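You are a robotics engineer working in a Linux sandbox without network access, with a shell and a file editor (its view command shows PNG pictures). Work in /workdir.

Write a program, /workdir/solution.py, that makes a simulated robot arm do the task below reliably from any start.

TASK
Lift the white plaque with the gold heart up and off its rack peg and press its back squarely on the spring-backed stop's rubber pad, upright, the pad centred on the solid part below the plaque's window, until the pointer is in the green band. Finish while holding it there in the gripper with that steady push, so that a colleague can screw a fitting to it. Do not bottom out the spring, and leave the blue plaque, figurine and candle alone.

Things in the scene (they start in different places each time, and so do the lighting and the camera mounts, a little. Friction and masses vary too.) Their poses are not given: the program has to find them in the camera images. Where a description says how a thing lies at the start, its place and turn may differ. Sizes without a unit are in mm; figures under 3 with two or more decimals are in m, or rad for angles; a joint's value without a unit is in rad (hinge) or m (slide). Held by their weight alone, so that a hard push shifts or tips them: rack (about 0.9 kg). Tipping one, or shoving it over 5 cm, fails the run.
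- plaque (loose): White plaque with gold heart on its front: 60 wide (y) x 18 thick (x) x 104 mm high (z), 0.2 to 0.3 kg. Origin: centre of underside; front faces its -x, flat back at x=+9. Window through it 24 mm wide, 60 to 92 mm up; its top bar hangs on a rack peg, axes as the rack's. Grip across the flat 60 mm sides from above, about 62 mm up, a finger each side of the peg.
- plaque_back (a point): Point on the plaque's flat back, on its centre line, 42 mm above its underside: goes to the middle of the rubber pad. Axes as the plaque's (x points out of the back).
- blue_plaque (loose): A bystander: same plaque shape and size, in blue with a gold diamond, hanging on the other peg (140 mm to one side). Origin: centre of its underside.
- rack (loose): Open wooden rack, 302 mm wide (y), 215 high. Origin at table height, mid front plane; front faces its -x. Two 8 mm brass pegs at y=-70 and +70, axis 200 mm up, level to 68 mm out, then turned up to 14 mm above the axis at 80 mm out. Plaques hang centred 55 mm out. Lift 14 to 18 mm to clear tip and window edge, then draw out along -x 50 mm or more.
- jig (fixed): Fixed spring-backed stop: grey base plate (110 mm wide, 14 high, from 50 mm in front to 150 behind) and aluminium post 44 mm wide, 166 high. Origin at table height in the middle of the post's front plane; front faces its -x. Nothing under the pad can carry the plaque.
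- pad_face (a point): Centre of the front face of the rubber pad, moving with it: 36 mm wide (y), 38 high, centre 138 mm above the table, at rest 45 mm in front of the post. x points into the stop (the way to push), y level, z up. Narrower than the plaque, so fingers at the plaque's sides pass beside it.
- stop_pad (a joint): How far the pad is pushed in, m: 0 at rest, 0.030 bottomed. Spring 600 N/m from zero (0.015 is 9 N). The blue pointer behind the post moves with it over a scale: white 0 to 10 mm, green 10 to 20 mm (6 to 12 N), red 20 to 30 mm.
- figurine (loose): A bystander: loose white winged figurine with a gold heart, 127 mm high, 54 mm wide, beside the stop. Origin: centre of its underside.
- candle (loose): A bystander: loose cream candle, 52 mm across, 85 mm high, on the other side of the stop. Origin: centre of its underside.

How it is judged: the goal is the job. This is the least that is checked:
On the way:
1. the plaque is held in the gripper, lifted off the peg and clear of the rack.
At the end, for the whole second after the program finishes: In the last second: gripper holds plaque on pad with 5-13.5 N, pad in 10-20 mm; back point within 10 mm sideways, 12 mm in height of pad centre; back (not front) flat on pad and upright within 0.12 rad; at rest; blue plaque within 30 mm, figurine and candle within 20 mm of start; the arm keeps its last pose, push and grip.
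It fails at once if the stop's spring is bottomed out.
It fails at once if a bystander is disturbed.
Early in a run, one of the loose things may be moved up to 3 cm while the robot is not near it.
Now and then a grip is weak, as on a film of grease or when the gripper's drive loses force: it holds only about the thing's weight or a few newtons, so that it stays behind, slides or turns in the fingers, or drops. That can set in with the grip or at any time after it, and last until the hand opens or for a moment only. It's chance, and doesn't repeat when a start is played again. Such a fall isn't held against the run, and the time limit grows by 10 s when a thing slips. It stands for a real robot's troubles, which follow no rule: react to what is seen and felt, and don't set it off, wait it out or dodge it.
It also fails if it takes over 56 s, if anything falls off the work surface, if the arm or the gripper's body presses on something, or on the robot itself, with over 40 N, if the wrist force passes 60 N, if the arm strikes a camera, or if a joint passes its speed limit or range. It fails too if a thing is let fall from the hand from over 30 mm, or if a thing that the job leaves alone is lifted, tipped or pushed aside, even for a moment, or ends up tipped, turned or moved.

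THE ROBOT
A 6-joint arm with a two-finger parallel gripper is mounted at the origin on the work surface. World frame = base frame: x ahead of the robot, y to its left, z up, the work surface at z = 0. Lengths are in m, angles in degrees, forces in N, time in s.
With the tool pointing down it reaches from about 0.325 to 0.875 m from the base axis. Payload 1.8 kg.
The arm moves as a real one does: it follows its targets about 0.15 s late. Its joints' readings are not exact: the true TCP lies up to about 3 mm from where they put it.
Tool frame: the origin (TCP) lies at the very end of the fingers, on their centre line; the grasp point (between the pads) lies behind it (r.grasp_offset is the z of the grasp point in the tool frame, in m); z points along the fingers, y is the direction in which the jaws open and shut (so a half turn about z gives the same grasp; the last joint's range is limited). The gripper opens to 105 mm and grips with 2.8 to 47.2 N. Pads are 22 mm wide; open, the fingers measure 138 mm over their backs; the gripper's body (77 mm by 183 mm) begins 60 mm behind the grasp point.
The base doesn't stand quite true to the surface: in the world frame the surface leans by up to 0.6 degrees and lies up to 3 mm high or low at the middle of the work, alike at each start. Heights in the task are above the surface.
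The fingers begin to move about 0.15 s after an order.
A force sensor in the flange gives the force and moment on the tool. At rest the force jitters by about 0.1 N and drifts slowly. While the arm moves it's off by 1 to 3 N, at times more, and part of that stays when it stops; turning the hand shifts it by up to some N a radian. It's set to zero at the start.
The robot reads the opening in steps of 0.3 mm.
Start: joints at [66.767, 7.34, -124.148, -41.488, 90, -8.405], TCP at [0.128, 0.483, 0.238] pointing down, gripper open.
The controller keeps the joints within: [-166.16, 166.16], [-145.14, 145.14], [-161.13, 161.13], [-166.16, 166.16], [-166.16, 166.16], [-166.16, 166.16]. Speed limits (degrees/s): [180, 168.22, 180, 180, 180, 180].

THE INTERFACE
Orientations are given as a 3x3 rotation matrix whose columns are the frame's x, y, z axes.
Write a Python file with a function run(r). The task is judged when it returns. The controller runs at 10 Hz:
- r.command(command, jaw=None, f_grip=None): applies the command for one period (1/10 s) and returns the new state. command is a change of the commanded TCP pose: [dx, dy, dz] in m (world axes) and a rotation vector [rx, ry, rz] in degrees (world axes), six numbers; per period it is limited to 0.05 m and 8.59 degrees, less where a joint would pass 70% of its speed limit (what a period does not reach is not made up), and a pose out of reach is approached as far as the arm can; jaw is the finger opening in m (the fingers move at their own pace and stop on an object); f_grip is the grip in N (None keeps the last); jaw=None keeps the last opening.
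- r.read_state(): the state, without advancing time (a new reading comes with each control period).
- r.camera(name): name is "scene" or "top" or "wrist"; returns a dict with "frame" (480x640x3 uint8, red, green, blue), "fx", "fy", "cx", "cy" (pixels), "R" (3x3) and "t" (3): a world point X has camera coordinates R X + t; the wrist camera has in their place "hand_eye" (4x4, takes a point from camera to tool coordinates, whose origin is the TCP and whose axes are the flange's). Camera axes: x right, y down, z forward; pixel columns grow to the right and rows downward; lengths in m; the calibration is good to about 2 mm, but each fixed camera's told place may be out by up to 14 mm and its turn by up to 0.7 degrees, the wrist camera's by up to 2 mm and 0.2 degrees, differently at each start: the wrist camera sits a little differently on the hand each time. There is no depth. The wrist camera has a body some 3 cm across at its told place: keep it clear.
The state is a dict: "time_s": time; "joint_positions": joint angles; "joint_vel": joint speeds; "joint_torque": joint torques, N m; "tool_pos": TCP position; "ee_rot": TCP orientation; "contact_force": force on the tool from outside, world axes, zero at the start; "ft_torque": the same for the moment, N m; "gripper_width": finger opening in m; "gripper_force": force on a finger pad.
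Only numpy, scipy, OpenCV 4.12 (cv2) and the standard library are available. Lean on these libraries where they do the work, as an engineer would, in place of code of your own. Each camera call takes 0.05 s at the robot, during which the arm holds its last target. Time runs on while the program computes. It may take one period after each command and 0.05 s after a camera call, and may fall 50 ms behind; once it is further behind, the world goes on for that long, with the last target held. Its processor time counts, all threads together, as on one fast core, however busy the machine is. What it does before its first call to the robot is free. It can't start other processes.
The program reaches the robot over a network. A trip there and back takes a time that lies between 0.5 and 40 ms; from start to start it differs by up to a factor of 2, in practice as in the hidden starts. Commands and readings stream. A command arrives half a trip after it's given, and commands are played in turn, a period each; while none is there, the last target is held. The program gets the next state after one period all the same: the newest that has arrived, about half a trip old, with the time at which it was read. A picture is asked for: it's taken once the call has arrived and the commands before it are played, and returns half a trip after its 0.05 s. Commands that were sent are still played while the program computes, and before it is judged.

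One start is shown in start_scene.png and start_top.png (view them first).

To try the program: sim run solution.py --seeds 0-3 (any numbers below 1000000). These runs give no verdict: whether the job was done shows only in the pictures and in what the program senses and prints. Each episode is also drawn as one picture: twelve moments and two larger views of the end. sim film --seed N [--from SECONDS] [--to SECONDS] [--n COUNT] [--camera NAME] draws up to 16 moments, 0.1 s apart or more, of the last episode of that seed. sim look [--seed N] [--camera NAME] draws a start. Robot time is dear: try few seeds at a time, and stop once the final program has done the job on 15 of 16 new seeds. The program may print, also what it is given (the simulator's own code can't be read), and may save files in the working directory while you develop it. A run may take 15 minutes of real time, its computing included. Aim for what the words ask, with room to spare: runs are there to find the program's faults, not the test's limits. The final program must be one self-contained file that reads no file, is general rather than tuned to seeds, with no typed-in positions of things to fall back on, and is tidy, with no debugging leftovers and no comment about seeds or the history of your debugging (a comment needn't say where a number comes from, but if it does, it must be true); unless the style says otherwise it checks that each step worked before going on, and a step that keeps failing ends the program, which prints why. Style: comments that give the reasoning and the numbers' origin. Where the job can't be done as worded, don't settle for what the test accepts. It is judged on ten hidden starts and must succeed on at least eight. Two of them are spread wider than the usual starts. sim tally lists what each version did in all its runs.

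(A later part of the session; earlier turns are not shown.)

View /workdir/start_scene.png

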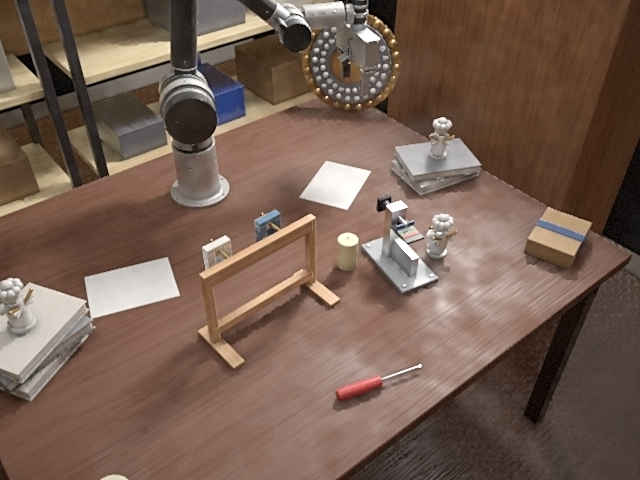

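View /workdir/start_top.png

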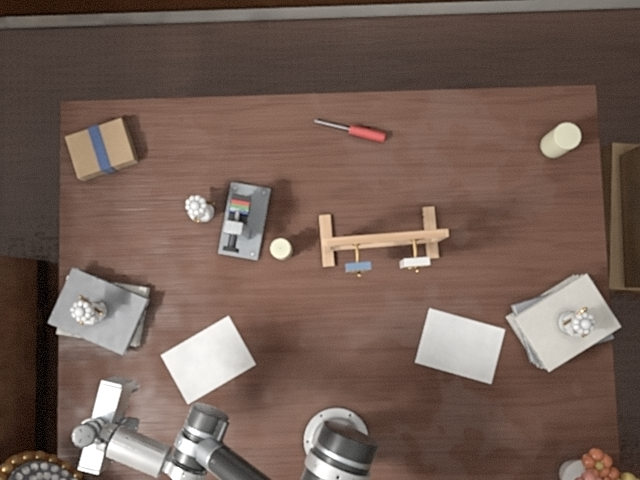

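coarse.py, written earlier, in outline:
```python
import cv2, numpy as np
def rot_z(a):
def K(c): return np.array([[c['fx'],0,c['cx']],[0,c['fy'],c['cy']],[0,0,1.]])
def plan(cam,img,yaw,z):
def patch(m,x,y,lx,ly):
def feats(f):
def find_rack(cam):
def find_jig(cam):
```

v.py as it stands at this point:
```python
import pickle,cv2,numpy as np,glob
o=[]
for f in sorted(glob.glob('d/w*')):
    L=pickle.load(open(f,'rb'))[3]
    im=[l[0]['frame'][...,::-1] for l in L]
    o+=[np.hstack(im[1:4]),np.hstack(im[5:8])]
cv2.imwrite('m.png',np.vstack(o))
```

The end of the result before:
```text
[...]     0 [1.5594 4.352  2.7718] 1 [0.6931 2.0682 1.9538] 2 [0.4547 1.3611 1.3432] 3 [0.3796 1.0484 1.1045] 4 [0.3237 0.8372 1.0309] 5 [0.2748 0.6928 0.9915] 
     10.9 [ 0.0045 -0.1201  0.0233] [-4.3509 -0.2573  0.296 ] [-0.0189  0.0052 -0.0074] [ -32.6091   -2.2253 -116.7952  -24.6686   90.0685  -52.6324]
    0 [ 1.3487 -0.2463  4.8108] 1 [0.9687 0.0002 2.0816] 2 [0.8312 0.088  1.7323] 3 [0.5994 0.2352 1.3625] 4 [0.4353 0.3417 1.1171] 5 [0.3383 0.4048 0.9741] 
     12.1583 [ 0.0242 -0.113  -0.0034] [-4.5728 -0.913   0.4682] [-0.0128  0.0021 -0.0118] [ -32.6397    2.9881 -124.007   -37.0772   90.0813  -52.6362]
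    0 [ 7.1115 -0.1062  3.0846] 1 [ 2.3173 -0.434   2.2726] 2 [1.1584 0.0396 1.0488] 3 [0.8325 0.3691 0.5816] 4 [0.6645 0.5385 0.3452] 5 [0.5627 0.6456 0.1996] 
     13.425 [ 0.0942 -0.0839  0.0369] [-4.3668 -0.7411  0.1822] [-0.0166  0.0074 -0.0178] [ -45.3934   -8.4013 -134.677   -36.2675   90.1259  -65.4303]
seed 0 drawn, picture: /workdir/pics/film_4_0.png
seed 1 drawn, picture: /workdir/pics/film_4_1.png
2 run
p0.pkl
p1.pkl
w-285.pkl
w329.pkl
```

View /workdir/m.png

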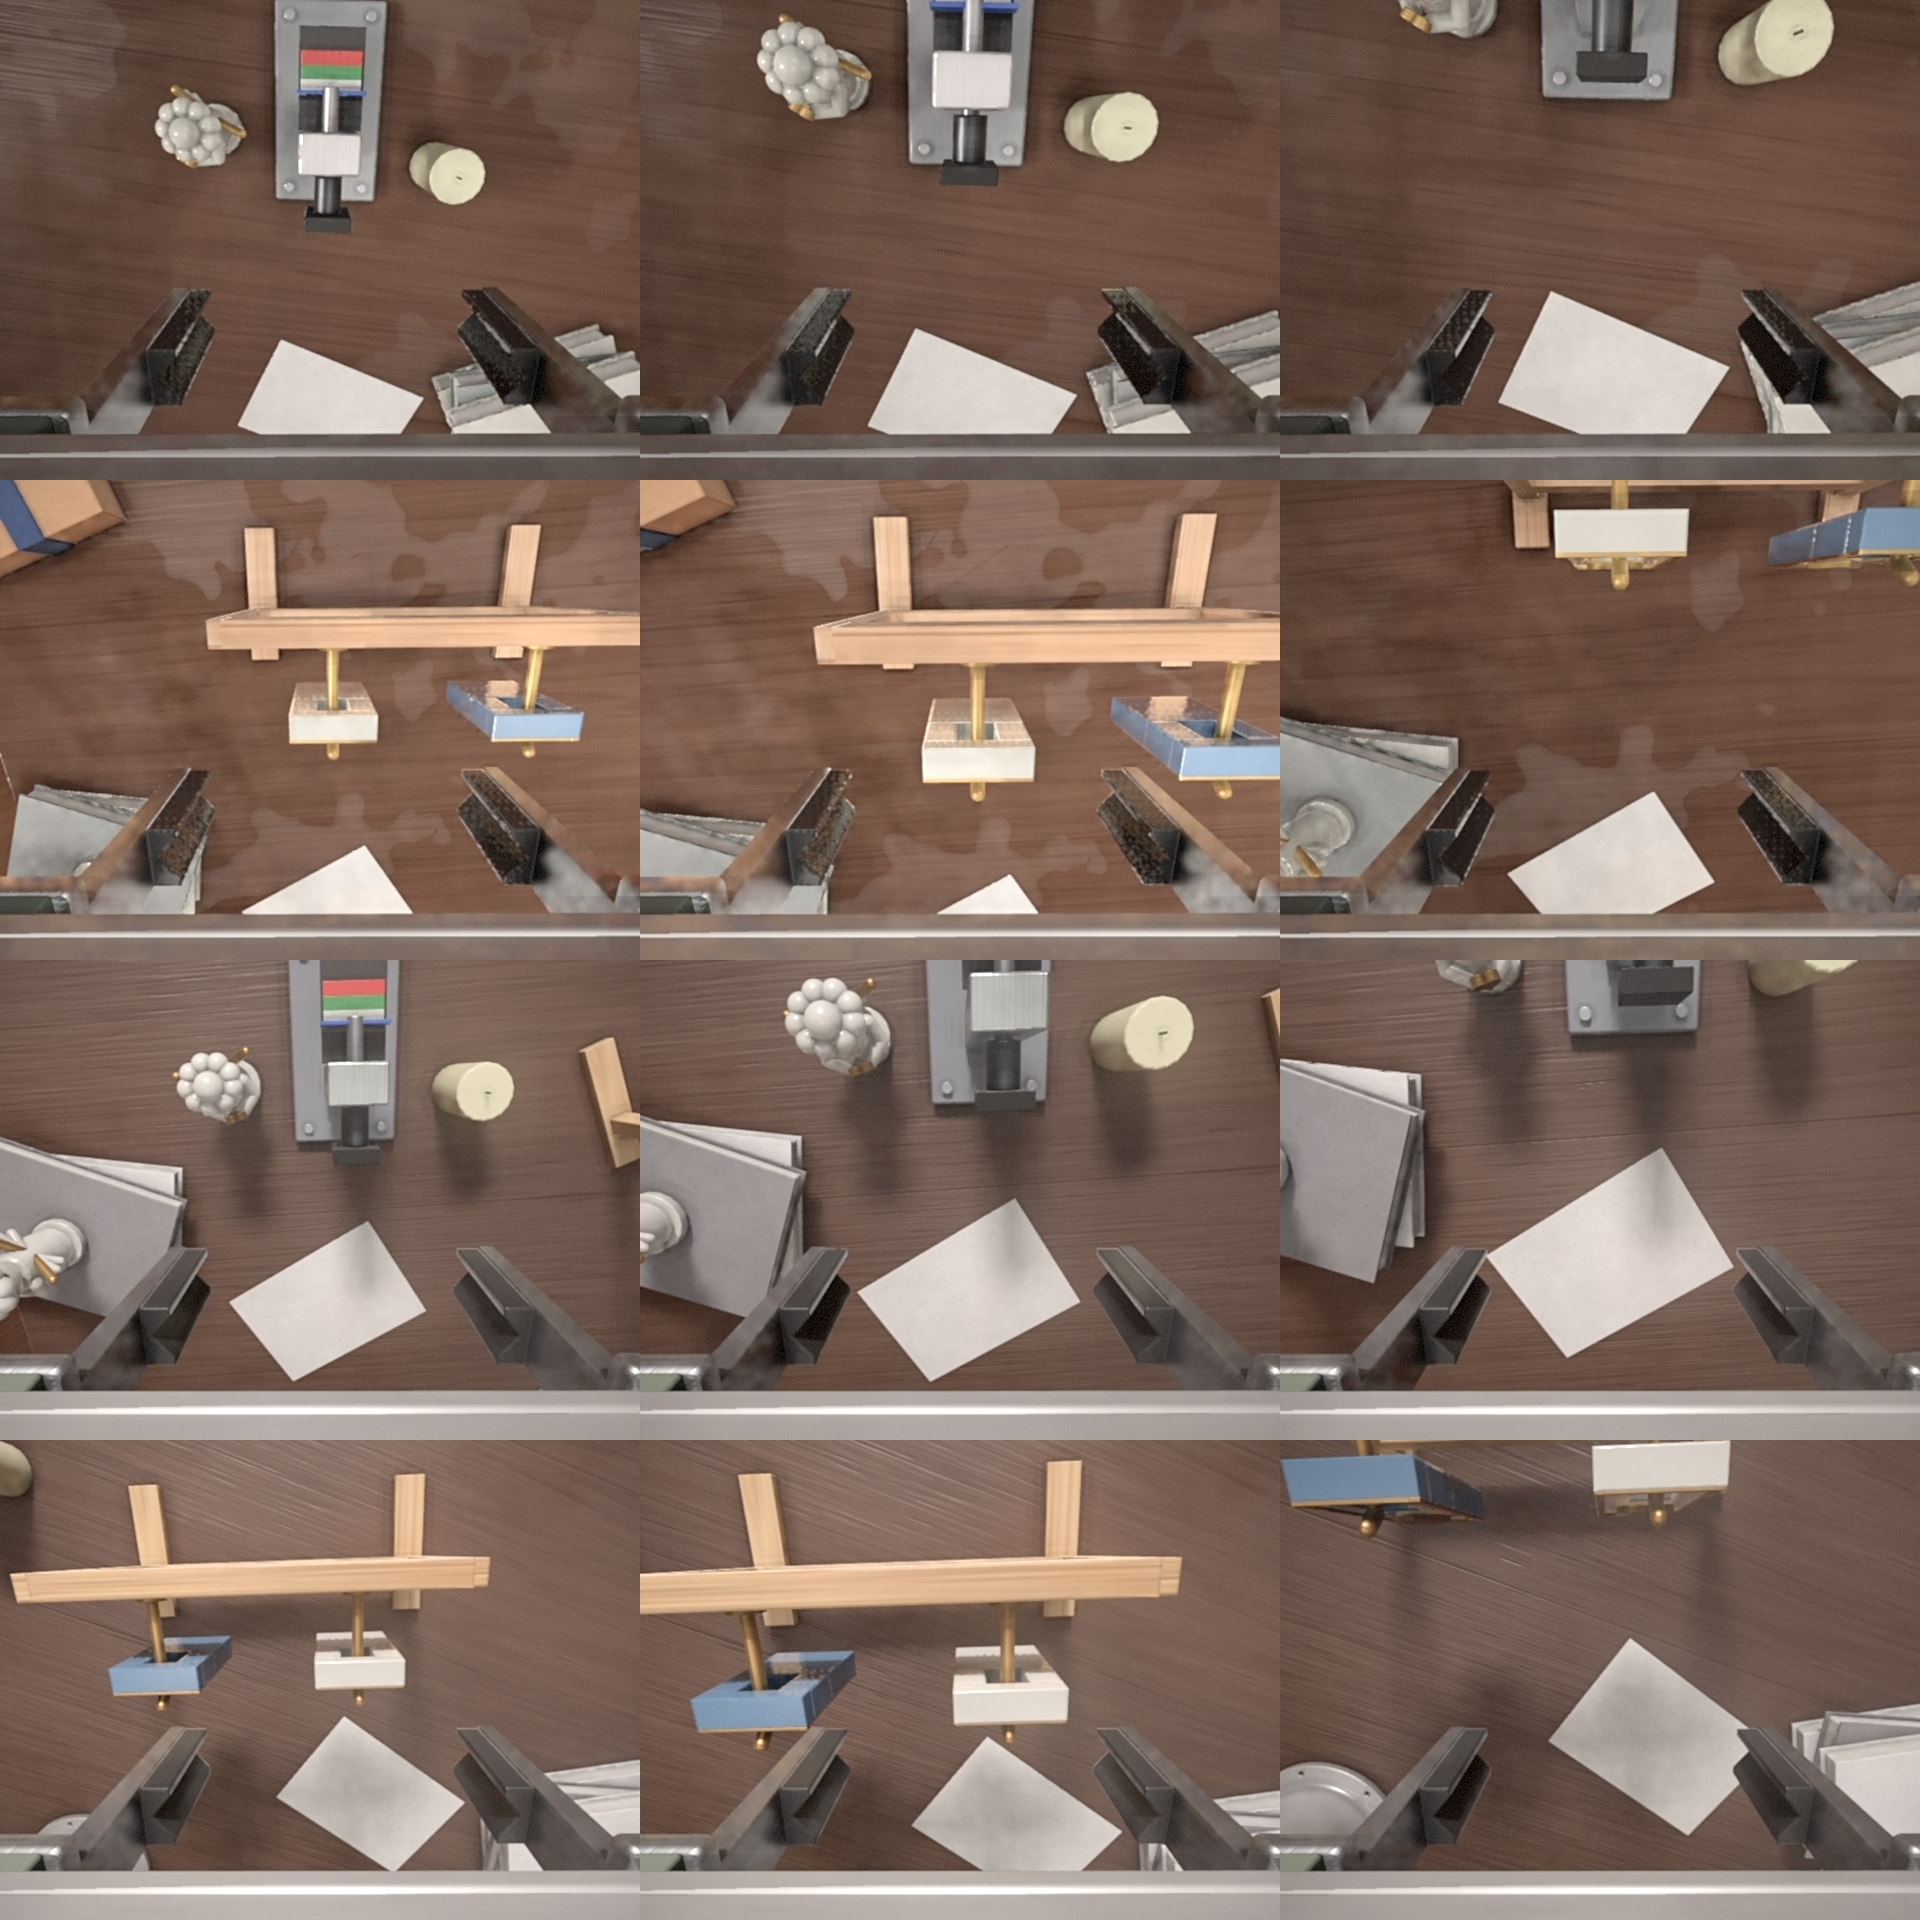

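```bash
cd /workdir; cat > v.py <<'E'
import pickle,cv2,numpy as np,glob
from coarse import *
def wc(c,s):
    T=np.eye(4);T[:3,:3]=s['ee_rot'];T[:3,3]=s['tool_pos'];T=np.linalg.inv(T@c['hand_eye']);return dict(c,R=T[:3,:3],t=T[:3,3])
def ortho(cam,p,yaw,z,xr,yr,c=.0004):
    Rz=rot_z(yaw);o=p+Rz@[xr[0],yr[0],z]
    H=K(cam)@np.column_stack([cam['R']@Rz[:,0]*c,cam['R']@Rz[:,1]*c,cam['R']@o+cam['t']])
    im=cv2.warpPerspective(cam['frame'][...,::-1],H,(int((xr[1]-xr[0])/c),int((yr[1]-yr[0])/c)),flags=cv2.INTER_CUBIC|cv2.WARP_INVERSE_MAP)
    for k in range(0,im.shape[1],25): cv2.line(im,(k,0),(k,8),(0,255,0))
    for k in range(0,im.shape[0],25): cv2.line(im,(0,k),(8,k),(0,255,0))
    return im
if __name__=='__main__':
  o=[]
  for f in sorted(glob.glob('d/w*')):
    top,a,b,L=pickle.load(open(f,'rb'))
    o.append(np.hstack([ortho(wc(*L[1]),b[1],b[2],z,(-.08,.16),(-.08,.08)) for z in (.014,.125,.166)]))
    o.append(np.hstack([ortho(wc(*L[i]),a[1]+rot_z(a[2])@[0,.07*a[3],0],a[2],.216,(-.14,.10),(-.08,.08)) for i in (5,6,7)]))
  cv2.imwrite('m.png',np.vstack(o))
E
python3 v.py
```

View /workdir/m.png

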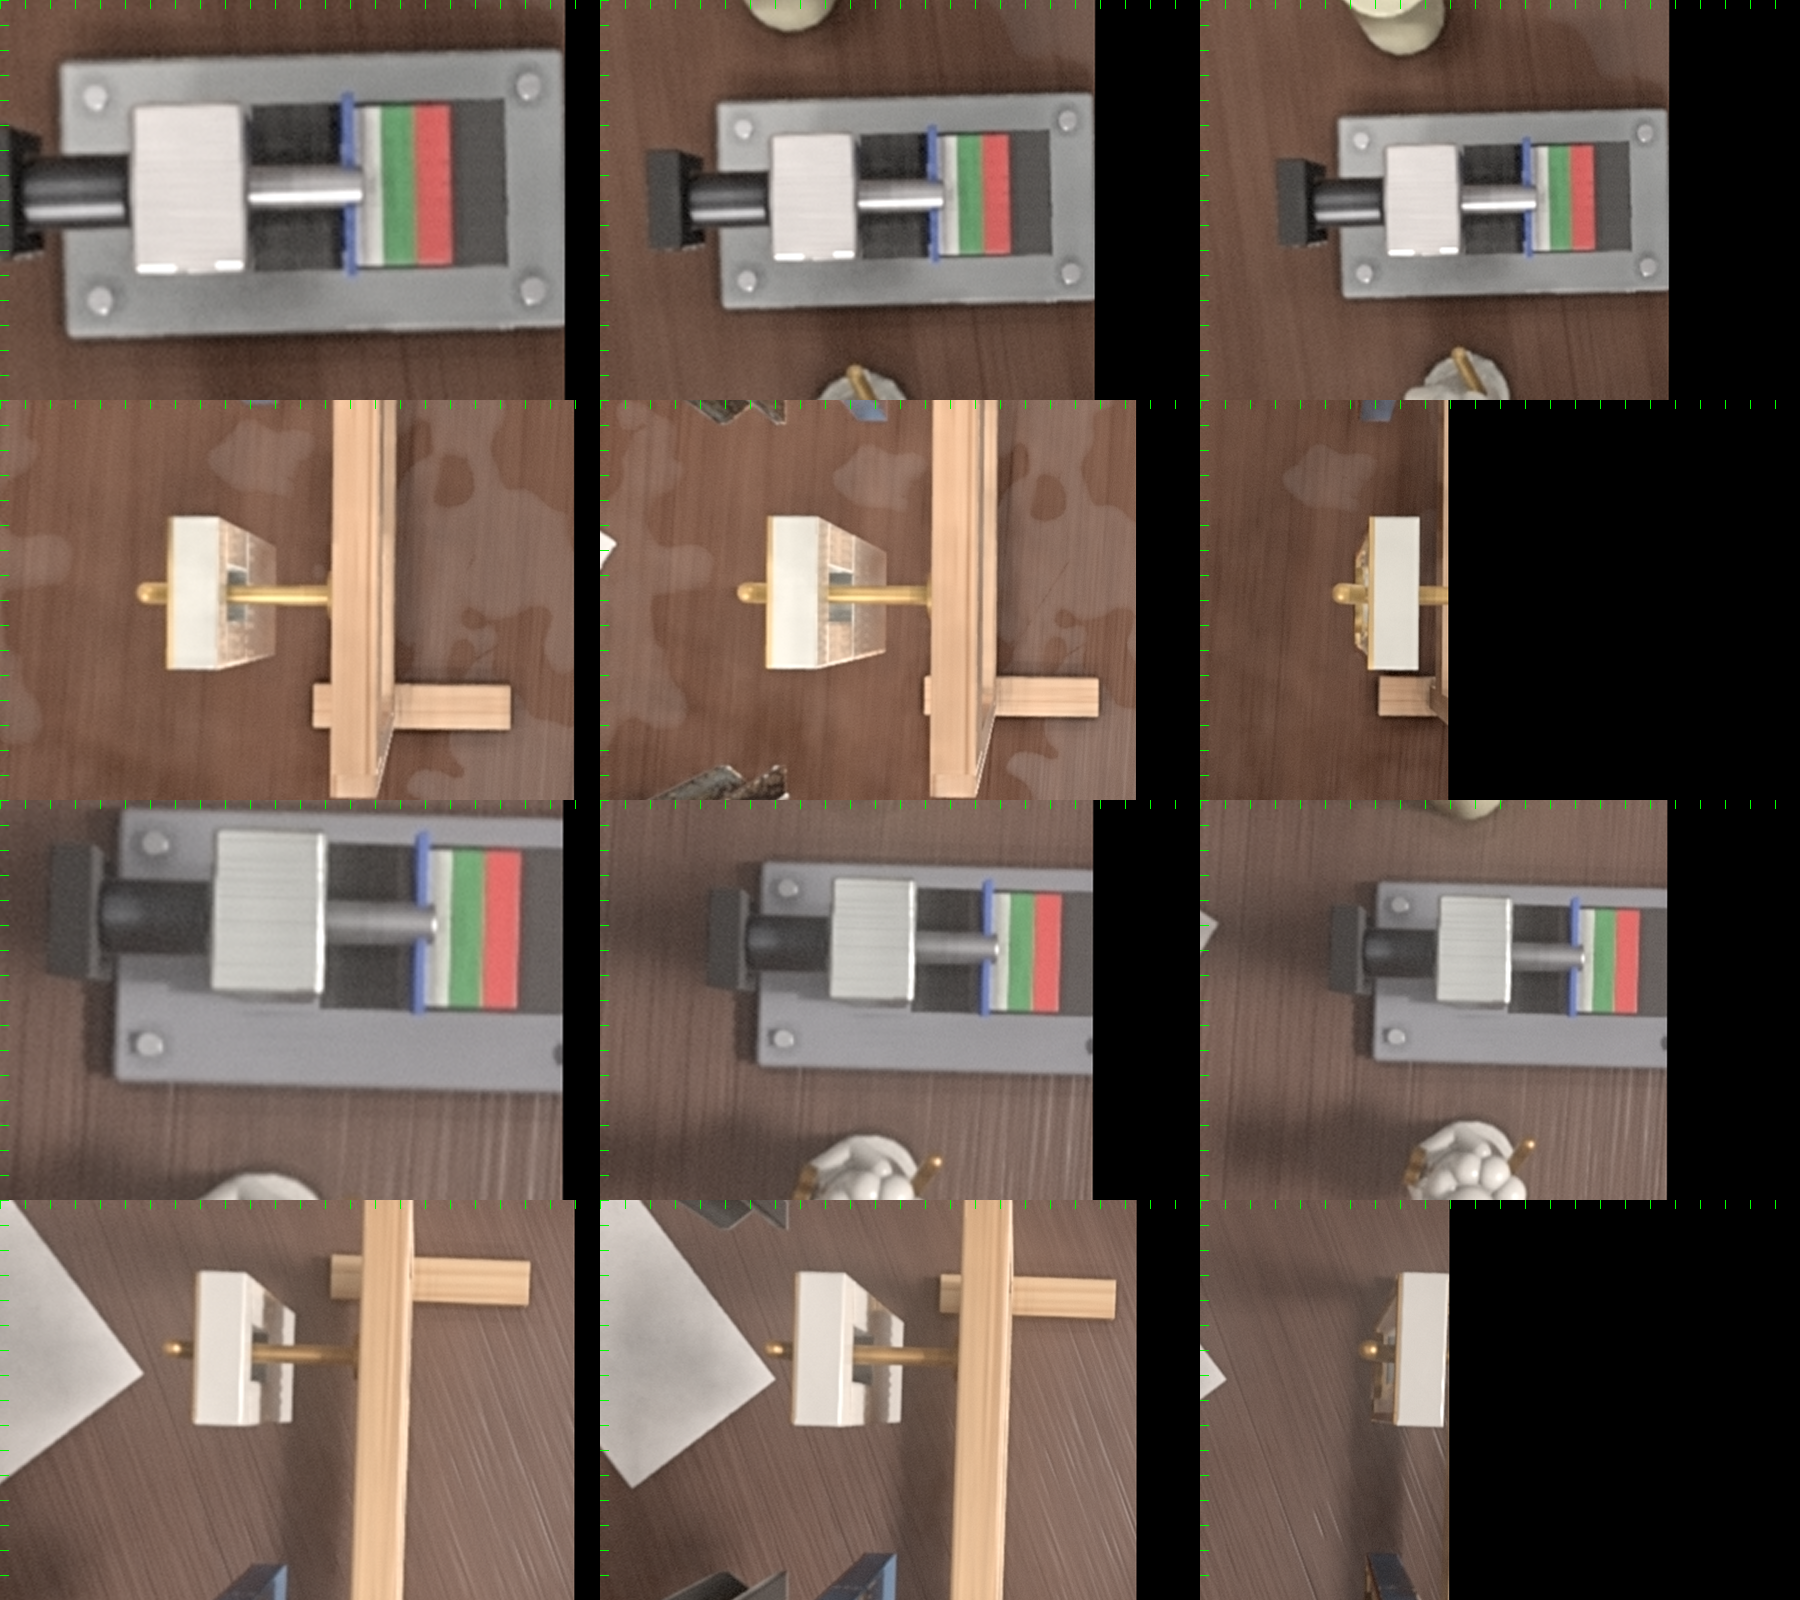

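```bash
cd /workdir; cat > solution.py <<'E'
"""Take the white plaque off its peg and hold it against the spring-backed stop.

The top camera finds the rack and the stop roughly; the wrist camera then fits
their edges.  The same fit gives the plaque's pose in the fingers, which shows
a slip and lets the hand aim the plaque, not itself, at the pad.

Poses are 4x4 matrices; lengths are in m, angles in rad, forces in N.
"""
import itertools

import cv2
import numpy as np
from scipy.optimize import least_squares
from scipy.spatial.transform import Rotation

# ---- Sizes from the task description ----
PLAQUE_T, PLAQUE_W, PLAQUE_H = 0.018, 0.060, 0.104
GRIP_UP = 0.060
BACK_POINT = np.array([0.009, 0.0, 0.042])
RACK_H, RACK_W = 0.215, 0.302
PEG_Y, HANG_X = 0.070, -0.055
HANG_Z = 0.112            # peg's top (204 mm) less the window's top edge (92 mm)
PLATE_H, POST_H, POST_W = 0.014, 0.166, 0.044
PAD_FACE = np.array([-0.045, 0.0, 0.138])
SPRING = 600.0
PUSH_DEPTH = 0.015

# ---- Sizes measured in wrist pictures ----
BEAM_T, POST_T = 0.018, 0.030
TRIM = 0.001
SCALE_Z, GREEN_X, RED_X = 0.125, 0.075, 0.087
HAND_ROW = 425

LIFT = 0.017
CLEAR_X = -0.125
GRIP_FORCE = 40.0
OPEN = 0.100
LOOK_Z = 0.31
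PERIOD = 0.1


class Failed(Exception):
    """A step cannot be done; the program ends."""


class Slipped(Exception):
    """The plaque is not held as it should be."""


# ---------------------------------------------------------------- geometry

def pose(x=0.0, y=0.0, z=0.0, yaw=0.0, pitch=0.0, roll=0.0):
    """Pose, or a stack of poses if the arguments are arrays."""
    args = np.stack(np.broadcast_arrays(x, y, z, yaw, pitch, roll), -1).astype(float)
    T = np.zeros(args.shape[:-1] + (4, 4))
    T[..., :3, :3] = Rotation.from_euler("ZYX", args[..., 3:]).as_matrix()
    T[..., :3, 3] = args[..., :3]
    T[..., 3, 3] = 1.0
    return T


def grid(*axes):
    return [g.ravel() for g in np.meshgrid(*axes, indexing="ij")]


def apply(T, points):
    return np.asarray(points) @ T[:3, :3].T + T[:3, 3]


def heading(T):
    return np.arctan2(T[1, 0], T[0, 0])


def turn(A, B):
    """Rotation vector, in world axes, that takes pose A to pose B."""
    return Rotation.from_matrix(B[:3, :3] @ A[:3, :3].T).as_rotvec()


def at_height(T, z):
    T = T.copy()
    T[2, 3] = z
    return T


inv = np.linalg.inv
DOWN = pose(roll=np.pi)


# ------------------------------------------------------------------ vision

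class View:
    """A picture with its projection from the world."""

    def __init__(self, shot, tool=None):
        self.tool = tool
        self.image = shot["frame"].astype(np.float32)
        if tool is None:
            Rt = np.column_stack([shot["R"], shot["t"]])
        else:
            Rt = inv(tool @ shot["hand_eye"])[:3]
        self.last_row = self.image.shape[0] - 1 if tool is None else HAND_ROW
        self.eye = -Rt[:, :3].T @ Rt[:, 3]
        self.P = np.array([[shot["fx"], 0, shot["cx"]], [0, shot["fy"], shot["cy"]], [0, 0, 1]]) @ Rt

    def project(self, points):
        q = points @ self.P[:, :3].T + self.P[:, 3]
        return q[..., :2] / q[..., 2:]

    def inside(self, px, margin=2):
        return ((px > margin).all(-1) & (px[..., 0] < self.image.shape[1] - 1 - margin)
                & (px[..., 1] < self.last_row - margin))

    def colours(self):
        red, green, blue = cv2.split(self.image + 1)
        total = red + green + blue
        return {"light": np.log(total), "blue": (blue - red) / total,
                "green": (green - np.maximum(red, blue)) / total,
                "red": (red - np.maximum(green, blue)) / total}


def sample(image, px):
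    px = px.astype(np.float32)
    return cv2.remap(image, px[..., 0], px[..., 1], cv2.INTER_LINEAR, borderMode=cv2.BORDER_REPLICATE)


class Plan:
    """A square of the scene seen straight from above, turned to a trial heading."""
    WARP = dict(flags=cv2.INTER_LINEAR | cv2.WARP_INVERSE_MAP, borderMode=cv2.BORDER_REPLICATE)

    def __init__(self, view, centre, yaw, size, cell):
        self.view, self.cell, self.n = view, cell, int(size / cell)
        self.corner = pose(centre[0], centre[1], 0, yaw) @ pose(-size / 2, -size / 2)

    def layer(self, image, z):
        cells = np.array([[self.cell, 0, 0], [0, self.cell, 0], [0, 0, z], [0, 0, 1]])
        return cv2.warpPerspective(image, self.view.P @ self.corner @ cells, (self.n, self.n), **self.WARP)

    def mean(self, layer, x, y, lx, ly):
        """For every trial origin, the mean over an lx by ly patch centred at (x, y)."""
        kx, ky = (2 * int(length / self.cell / 2) + 1 for length in (lx, ly))
        shift = np.array([[1, 0, x / self.cell], [0, 1, y / self.cell]])
        return cv2.warpAffine(cv2.blur(layer, (kx, ky)), shift, (self.n, self.n), **self.WARP)

    def best(self, score):
        _, value, _, (i, j) = cv2.minMaxLoc(score)
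        return value, self.corner @ pose(i * self.cell, j * self.cell)


def search_area(near, size):
    if near is None:
        return (0.55, 0.0), np.radians(np.arange(-60, 61, 4)), 1.3, 0.004
    return near[:2, 3], heading(near) + np.radians(np.arange(-12, 13, 2)), size, 0.002


def find_rack(view, near=None):
    centre, yaws, size, cell = search_area(near, 0.42)
    colours, found = view.colours(), []
    for yaw in yaws:
        plan = Plan(view, centre, yaw, size, cell)
        light, blue = (plan.layer(colours[c], RACK_H) for c in ("light", "blue"))
        front, on, behind = (plan.mean(light, BEAM_T / 2 + dx, 0, 0.012, RACK_W - 0.02) for dx in (-0.02, 0, 0.03))
        beam = np.maximum(on - (front + behind) / 2, 0) / 0.5
        gap = plan.mean(light, HANG_X, 0, 0.012, 0.036)
        along_peg = np.ones((1, 2 * int(0.012 / cell) + 1))
        for side in (1, -1):
            white = cv2.dilate(plan.mean(light, HANG_X, side * PEG_Y, 0.012, 0.052), along_peg) - gap
            other = cv2.dilate(plan.mean(blue, HANG_X, -side * PEG_Y, 0.012, 0.052), along_peg)
            score = np.cbrt(beam * np.maximum(white, 0) / 0.7 * np.maximum(other, 0) / 0.1)
            found.append(plan.best(score) + (side,))
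    score, rack, side = max(found, key=lambda f: f[0])
    print('rack score',score)
    return (rack, side) if score > 0.4 else None


def find_stop(view, near=None):
    centre, yaws, size, cell = search_area(near, 0.44)
    colours, found = view.colours(), []
    for yaw in yaws:
        plan = Plan(view, centre, yaw, size, cell)
        blue = plan.layer(colours["blue"], PLATE_H)
        plate = (plan.mean(blue, 0.05, 0, 0.196, 0.108) - plan.mean(blue, 0.05, 0, 0.228, 0.140)) / 0.03
        green = plan.mean(plan.layer(colours["green"], SCALE_Z), GREEN_X, 0, 0.004, 0.036)
        red = plan.mean(plan.layer(colours["red"], SCALE_Z), RED_X, 0, 0.004, 0.036)
        scale = cv2.dilate(np.minimum(3 * green, red), np.ones((7, 7)))
        found.append(plan.best(plate * np.clip(scale / 0.04, 0, 1)))
    score, stop = max(found, key=lambda f: f[0])
    print('stop score',score)
    return stop if score > 0.25 else None


class Edges:
    """Points along the edges of boxes, with the two face normals that meet at each."""

    def __init__(self, boxes, spacing, top_only=False):
        rows, axes = [], np.eye(3)
        for box in np.array(boxes, float):
            for along, i, j in itertools.product(range(3), (0, 1), (0, 1)):
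                a, b = [k for k in range(3) if k != along]
                if top_only and (b != 2 or j == 0):
                    continue
                count = max(4, int(np.ptp(box[along]) / spacing))
                for u in np.linspace(*box[along], 2 * count + 1)[1::2]:
                    point = axes[along] * u + axes[a] * box[a, i] + axes[b] * box[b, j]
                    rows.append((point, axes[along], axes[a] * (2 * i - 1), axes[b] * (2 * j - 1)))
        self.points, self.along, self.face_a, self.face_b = np.transpose(rows, (1, 0, 2))

    def seen(self, view, T):
        """Pixels, image normals and visibility of the points, for a pose or a stack of poses."""
        Rt, t = np.swapaxes(T[..., :3, :3], -1, -2), T[..., None, :3, 3]
        world = self.points @ Rt + t
        px = view.project(world)
        tangent = view.project(world + 0.001 * self.along @ Rt) - px
        normal = tangent[..., ::-1] * [1, -1] / (np.linalg.norm(tangent, axis=-1, keepdims=True) + 1e-9)
        to_eye = (view.eye - t) @ T[..., :3, :3] - self.points
        facing = np.maximum((to_eye * self.face_a).sum(-1), (to_eye * self.face_b).sum(-1)) > 0
        return px, normal, facing & view.inside(px)


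PLAQUE_BOX = [(-PLAQUE_T / 2 - TRIM, PLAQUE_T / 2), (-PLAQUE_W / 2, PLAQUE_W / 2), (0, PLAQUE_H)]
PLAQUE_EDGES = Edges([PLAQUE_BOX], 0.004)
PLAQUE_OUTLINE = Edges([PLAQUE_BOX], 0.012)
BEAM_EDGES = Edges([[(0, BEAM_T), (-RACK_W / 2, RACK_W / 2), (0, RACK_H)]], 0.006, top_only=True)
POST_BOX = [(0, POST_T), (-POST_W / 2, POST_W / 2), (0, POST_H)]
STOP_EDGES = Edges([POST_BOX, [(-0.05, 0.15), (-0.055, 0.055), (0, PLATE_H)]], 0.004, top_only=True)
POST_EDGES = Edges([POST_BOX], 0.002, top_only=True)


def best_outline(view, edges, candidates, blur):
    """The candidate pose whose edges lie best on the picture's edges."""
    smooth = cv2.GaussianBlur(view.image, (0, 0), blur)
    px, normal, visible = edges.seen(view, candidates)
    step = np.linalg.norm(sample(smooth, px + blur * normal) - sample(smooth, px - blur * normal), axis=-1)
    score = (np.tanh(step / 60) * visible).sum(-1) / (visible.sum(-1) + 10)
    return candidates[np.argmax(score)]


def fit_edges(view, edges, start, sigma, reaches=(8, 4, 3)):
    """Refine a pose on the picture's edges; return it and the share of edge points that agree."""
    smooth = cv2.GaussianBlur(view.image, (0, 0), 0.8)
    sigma, x = np.array(sigma), np.zeros(6)
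    for reach in reaches:
        px, normal, visible = edges.seen(view, start @ pose(*x * sigma))
        if visible.sum() < 10:
            return start, 0.0
        px, normal, points = px[visible], normal[visible], edges.points[visible]
        offsets = np.arange(-reach - 0.5, reach + 0.6, 0.25)
        profile = sample(smooth, px[:, None] + offsets[:, None] * normal[:, None])
        step = np.linalg.norm(profile[:, 4:] - profile[:, :-4], axis=-1)
        offsets = offsets[2:-2]
        pick = np.argmax(step * np.exp(-0.5 * (offsets / reach) ** 2), axis=1)
        strong = step[np.arange(len(pick)), pick] > 6
        target = px + offsets[pick, None] * normal

        def misses(x):
            return ((view.project(apply(start @ pose(*x * sigma), points)) - target) * normal).sum(-1)

        x = least_squares(lambda x: np.r_[misses(x)[strong], x], x, loss="soft_l1",
                          f_scale=0.7, max_nfev=8).x
    return start @ pose(*x * sigma), np.mean(strong & (np.abs(misses(x)) < 1.5))


# --------------------------------------------------------------------- arm

class Arm:
    """Smooth straight moves on top of the incremental command interface."""

    def __init__(self, r):
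        self.r = r
        self.state = r.read_state()
        self.target = self.tool
        self.holding = False

    @property
    def tool(self):
        T = np.eye(4)
        T[:3, :3], T[:3, 3] = self.state["ee_rot"], self.state["tool_pos"]
        return T

    def step(self, T=None, **jaw):
        T = self.target if T is None else T
        change = np.r_[T[:3, 3] - self.target[:3, 3], np.degrees(turn(self.target, T))]
        self.state = self.r.command(change, **jaw)
        self.target = T
        if self.holding and self.state["gripper_width"] < PLAQUE_W - 0.008:
            self.holding = False
            raise Slipped("the plaque has left the fingers")

    def move(self, goal, speed=0.25, via=(), spin=0.9):
        start = self.target
        path = np.array([start[:3, 3], *via, goal[:3, 3]])
        run = np.r_[0, np.cumsum(np.linalg.norm(np.diff(path, axis=0), axis=1) + 1e-9)]
        rotation = turn(start, goal)
        steps = int(max(run[-1] / speed, np.linalg.norm(rotation) / spin) / PERIOD) + 3
        for u in 0.5 - 0.5 * np.cos(np.pi * np.arange(1, steps + 1) / steps):
            T = np.eye(4)
            T[:3, :3] = Rotation.from_rotvec(u * rotation).as_matrix() @ start[:3, :3]
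            T[:3, 3] = [np.interp(u * run[-1], run, axis) for axis in path.T]
            self.step(T)

    def swing(self, goal):
        """Move on an arc about the base, so as to stay out of the zone too near to reach."""
        ends = np.array([self.target[:3, 3], goal[:3, 3]])
        polar = np.column_stack([np.hypot(ends[:, 0], ends[:, 1]), np.arctan2(ends[:, 1], ends[:, 0]), ends[:, 2]])
        self.move(goal, 0.35, [(d * np.cos(a), d * np.sin(a), z) for d, a, z in np.linspace(*polar, 20)[1:-1]])

    def settle(self, periods=3):
        for _ in range(periods):
            self.step()

    def force(self, periods=2):
        readings = []
        for _ in range(periods):
            self.step()
            readings.append(self.state["contact_force"])
        return np.mean(readings, axis=0)

    def jaws(self, width, force=None):
        self.step(jaw=width, f_grip=force)
        self.settle(2)
        for _ in range(20):
            before = self.state["gripper_width"]
            self.step()
            if abs(self.state["gripper_width"] - before) < 0.0005:
                break

    def look(self):
        shot = self.r.camera("wrist")
        self.state = self.r.read_state()
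        return View(shot, self.tool)


# --------------------------------------------------------------------- job

class Job:
    def __init__(self, r):
        self.r, self.arm = r, Arm(r)
        self.grasp = pose(z=GRIP_UP) @ DOWN @ pose(z=-r.grasp_offset)
        self.held = inv(self.grasp)

    def say(self, *a):
        print(f"{self.arm.state['time_s']:5.1f} s", *a)

    def survey(self):
        arm = self.arm
        top = View(self.r.camera("top"))
        self.rack, self.side = find_rack(top)
        self.stop = find_stop(top)
        arm.move(at_height(arm.target, LOOK_Z))
        arm.swing(self.stop @ pose(-0.02, 0, LOOK_Z) @ DOWN)
        arm.settle()
        view = arm.look()
        self.stop, q = fit_edges(view, STOP_EDGES, find_stop(view, self.stop), (.01, .01, .003, .1, .005, .005))
        self.say('stop', q, self.stop[:3, 3], heading(self.stop))

    def unhook(self):
        arm = self.arm
        arm.swing(self.rack @ pose(HANG_X, 0, LOOK_Z) @ DOWN)
        arm.settle()
        view = arm.look()
        rack, self.side = find_rack(view, self.rack)
        self.rack, q = fit_edges(view, BEAM_EDGES, rack, (.005, .005, .002, .05, .002, .005))
        self.say('rack', q, self.rack[:3, 3], heading(self.rack))
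        hung = self.rack @ pose(HANG_X, self.side * PEG_Y, HANG_Z)
        arm.move(hung @ pose(z=0.085) @ self.grasp)
        arm.settle()
        view = arm.look()
        x, y, yaw = grid(np.arange(-.016, .031, .002), np.arange(-.012, .013, .002), np.radians([-8, -4, 0, 4, 8]))
        plaque = best_outline(view, PLAQUE_OUTLINE, hung @ pose(x, y, 0, yaw), 2.0)
        plaque, q = fit_edges(view, PLAQUE_EDGES, plaque, (.005, .005, .003, .1, .03, .03))
        self.say('plaque', q, show(inv(hung) @ plaque))
        goal = pose(*apply(plaque, [0, 0, GRIP_UP]), heading(self.rack)) @ pose(z=-GRIP_UP) @ self.grasp
        arm.move(goal, 0.1)
        arm.settle(2)
        self.say('F', arm.force())
        arm.jaws(0.04, GRIP_FORCE)
        arm.holding = True
        self.say('F', arm.force(), arm.state['gripper_width'], arm.state['gripper_force'])
        self.in_hand()
        arm.move(pose(z=LIFT) @ arm.target, 0.04)
        arm.settle()
        self.in_hand()
        out = CLEAR_X - (inv(self.rack) @ arm.target)[0, 3]
        arm.move(pose(*self.rack[:3, 0] * out) @ arm.target, 0.06)
        arm.settle(2)
        self.in_hand()

    def in_hand(self):
        view = self.arm.look()
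        plaque, q = fit_edges(view, PLAQUE_EDGES, view.tool @ self.held, (.005, .002, .005, .01, .1, .01))
        self.held = inv(view.tool) @ plaque
        self.say('held', round(q, 2), show(self.grasp @ self.held), self.arm.state['contact_force'], self.arm.state['gripper_force'])
        return view

    def route(self, start, end):
        zones = [(self.rack, (CLEAR_X + 0.005, 0.13), 0.22), (self.stop, (-0.11, 0.20), 0.23)]
        corners = [apply(T, (x[0] - 0.006, s * (y + 0.006), 0))[:2] for T, x, y in zones for s in (1, -1)]

        def cost(via):
            path = np.array([start[:2], *via, end[:2]])
            total = 0.0
            for a, b in zip(path, path[1:]):
                points = np.column_stack([np.linspace(a, b, 40), np.zeros(40)])
                bad = np.linalg.norm(points, axis=1) < 0.31
                risk = 0.2 * bad.mean()
                for T, (x0, x1), half in zones:
                    x, y, _ = apply(inv(T), points).T
                    risk += np.maximum(np.minimum.reduce([x - x0, x1 - x, half - abs(y)]), 0).mean() * 100
                total += np.linalg.norm(b - a) * (1 + 20 * risk) + 0.01
            return total

        best = min((via for n in range(3) for via in itertools.permutations(corners, n)), key=cost)
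        return [np.r_[corner, start[2]] for corner in best]

    def aim(self, depth):
        plaque = self.stop @ pose(*PAD_FACE - BACK_POINT + [depth, 0, 0])
        return plaque @ inv(self.held)

    def press(self):
        arm = self.arm
        goal = at_height(self.aim(-0.065), arm.target[2, 3])
        via = self.route(arm.target[:3, 3], goal[:3, 3])
        self.say('via', via)
        arm.move(goal, 0.2, via)
        arm.move(self.aim(-0.015), 0.1)
        arm.settle()
        view = self.in_hand()
        stop, q = fit_edges(view, POST_EDGES, self.stop, (.003, .003, .002, .005, .001, .001))
        self.say('post', q, show(inv(self.stop) @ stop))
        self.stop = stop
        zero = arm.force()
        for depth in (0.0, 0.005, 0.010, 0.015):
            arm.move(self.aim(depth), 0.03)
            arm.settle(2)
            self.say(depth, (arm.force() - zero) @ self.stop[:3, :3])
            view = self.in_hand()
            self.say(apply(inv(self.stop) @ view.tool @ self.held, BACK_POINT) - PAD_FACE)


def show(T):
    return np.r_[T[:3, 3] * 1e3, Rotation.from_matrix(T[:3, :3]).as_euler('ZYX', degrees=True)].round(1)


def run(r):
    np.set_printoptions(precision=4, suppress=True)
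    job = Job(r)
    try:
        job.survey()
        job.unhook()
        job.press()
    except (Failed, Slipped) as why:
        print(why)
E
cat > rec.py <<'E'

import pickle as _p, os as _o, time as _t
class _Rec:
    def __init__(s,r): s.r=r; s.grasp_offset=r.grasp_offset; s.log=[]; s.shots=[]; s.last=None
    def read_state(s): return s.r.read_state()
    def command(s,c,**k):
        st=s.r.command(c,**k); s.log.append((np.array(c),k,st)); return st
    def camera(s,n):
        c=s.r.camera(n); s.shots.append((n,c,s.r.read_state())); return c
_run=run
def run(r):
    q=_Rec(r)
    try: _run(q)
    finally:
        name=f'd/r{int(_t.time())%100000}_{np.random.default_rng().integers(100)}.pkl'
        print('log',name); _p.dump((q.log,q.shots),open(name,'wb'))
E
cat > go.sh <<'E'
cat solution.py $2 rec.py > dev.py; sim run dev.py --seeds $1
E
cat > off.py <<'E'
import pickle,glob,time
from solution import *
np.set_printoptions(precision=4,suppress=True)
def tool(s):
    T=np.eye(4);T[:3,:3]=s['ee_rot'];T[:3,3]=s['tool_pos'];return T
def draw(v,*ms):
    im=cv2.resize(v.image[...,::-1].astype(np.uint8),None,fx=1,fy=1)
    for e,T in ms:
        px,n,vis=e.seen(v,T)
        for p in px[vis]: cv2.circle(im,tuple(int(round(a)) for a in p),1,(0,255,0),-1)
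    return im
if __name__=='__main__':
  o=[]
  for f in sorted(glob.glob('d/w*')):
    top,a,b,L=pickle.load(open(f,'rb'))
    V=[View(c,tool(s)) for c,s in L]; t=View(top)
    rack,side=find_rack(t); stop=find_stop(t)
    t0=time.time();s,q=fit_edges(V[1],STOP_EDGES,find_stop(V[1],stop),(.01,.01,.003,.1,.005,.005));print(q,show(s),time.time()-t0)
    s2,q=fit_edges(V[2],STOP_EDGES,s,(.01,.01,.003,.1,.005,.005));print(q,show(s2))
    r,side=find_rack(V[5],rack); r,q=fit_edges(V[5],BEAM_EDGES,r,(.005,.005,.002,.05,.002,.005));print(q,show(r))
    hung=r@pose(HANG_X,side*PEG_Y,HANG_Z);t0=time.time()
    x, y, yaw = grid(np.arange(-.016, .031, .002), np.arange(-.012, .013, .002), np.radians([-8, -4, 0, 4, 8]))
    p=best_outline(V[6],PLAQUE_OUTLINE,hung@pose(x,y,0,yaw),2.);print(time.time()-t0)
    p,q=fit_edges(V[6],PLAQUE_EDGES,p,(.005,.005,.003,.1,.03,.03));print(q,show(inv(hung)@p),time.time()-t0)
    o.append(np.hstack([draw(V[1],(STOP_EDGES,s)),draw(V[5],(BEAM_EDGES,r)),draw(V[6],(PLAQUE_EDGES,p))]))
  cv2.imwrite('m.png',np.vstack(o))
E
python3 off.py
```

View /workdir/m.png

```text
rack score 1.033039927482605
stop score 1.1044858694076538
stop score 1.2022744417190552
0.9320987654320988 [ 585.5 -287.3    0.4    6.6   -0.5   -0.7] 0.0573420524597168
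0.924812030075188 [ 585.6 -287.2    0.7    6.6   -0.4   -0.7]
rack score 0.9919019937515259
0.9247311827956989 [637.3 247.1   5.7  -3.5   0.    0. ]
0.027170658111572266
0.9714285714285714 [ 2.   0.8 -0.9  0.  -0.5 -0.1] 0.04002809524536133
rack score 1.114799976348877
stop score 0.7556386590003967
stop score 0.6337350010871887
0.7848101265822784 [479.6 307.6  -5.9  -2.4  -0.7  -0. ] 0.0529482364654541
0.6538461538461539 [479.2 307.8  -8.1  -1.5  -0.6   0.1]
rack score 0.9958211779594421
0.7129629629629629 [ 480.8 -131.4    2.5   22.     0.    -0.1]
0.027466297149658203
0.9238095238095239 [ 0.  -0.   0.7  0.2 -0.6 -0.6] 0.041983604431152344
```

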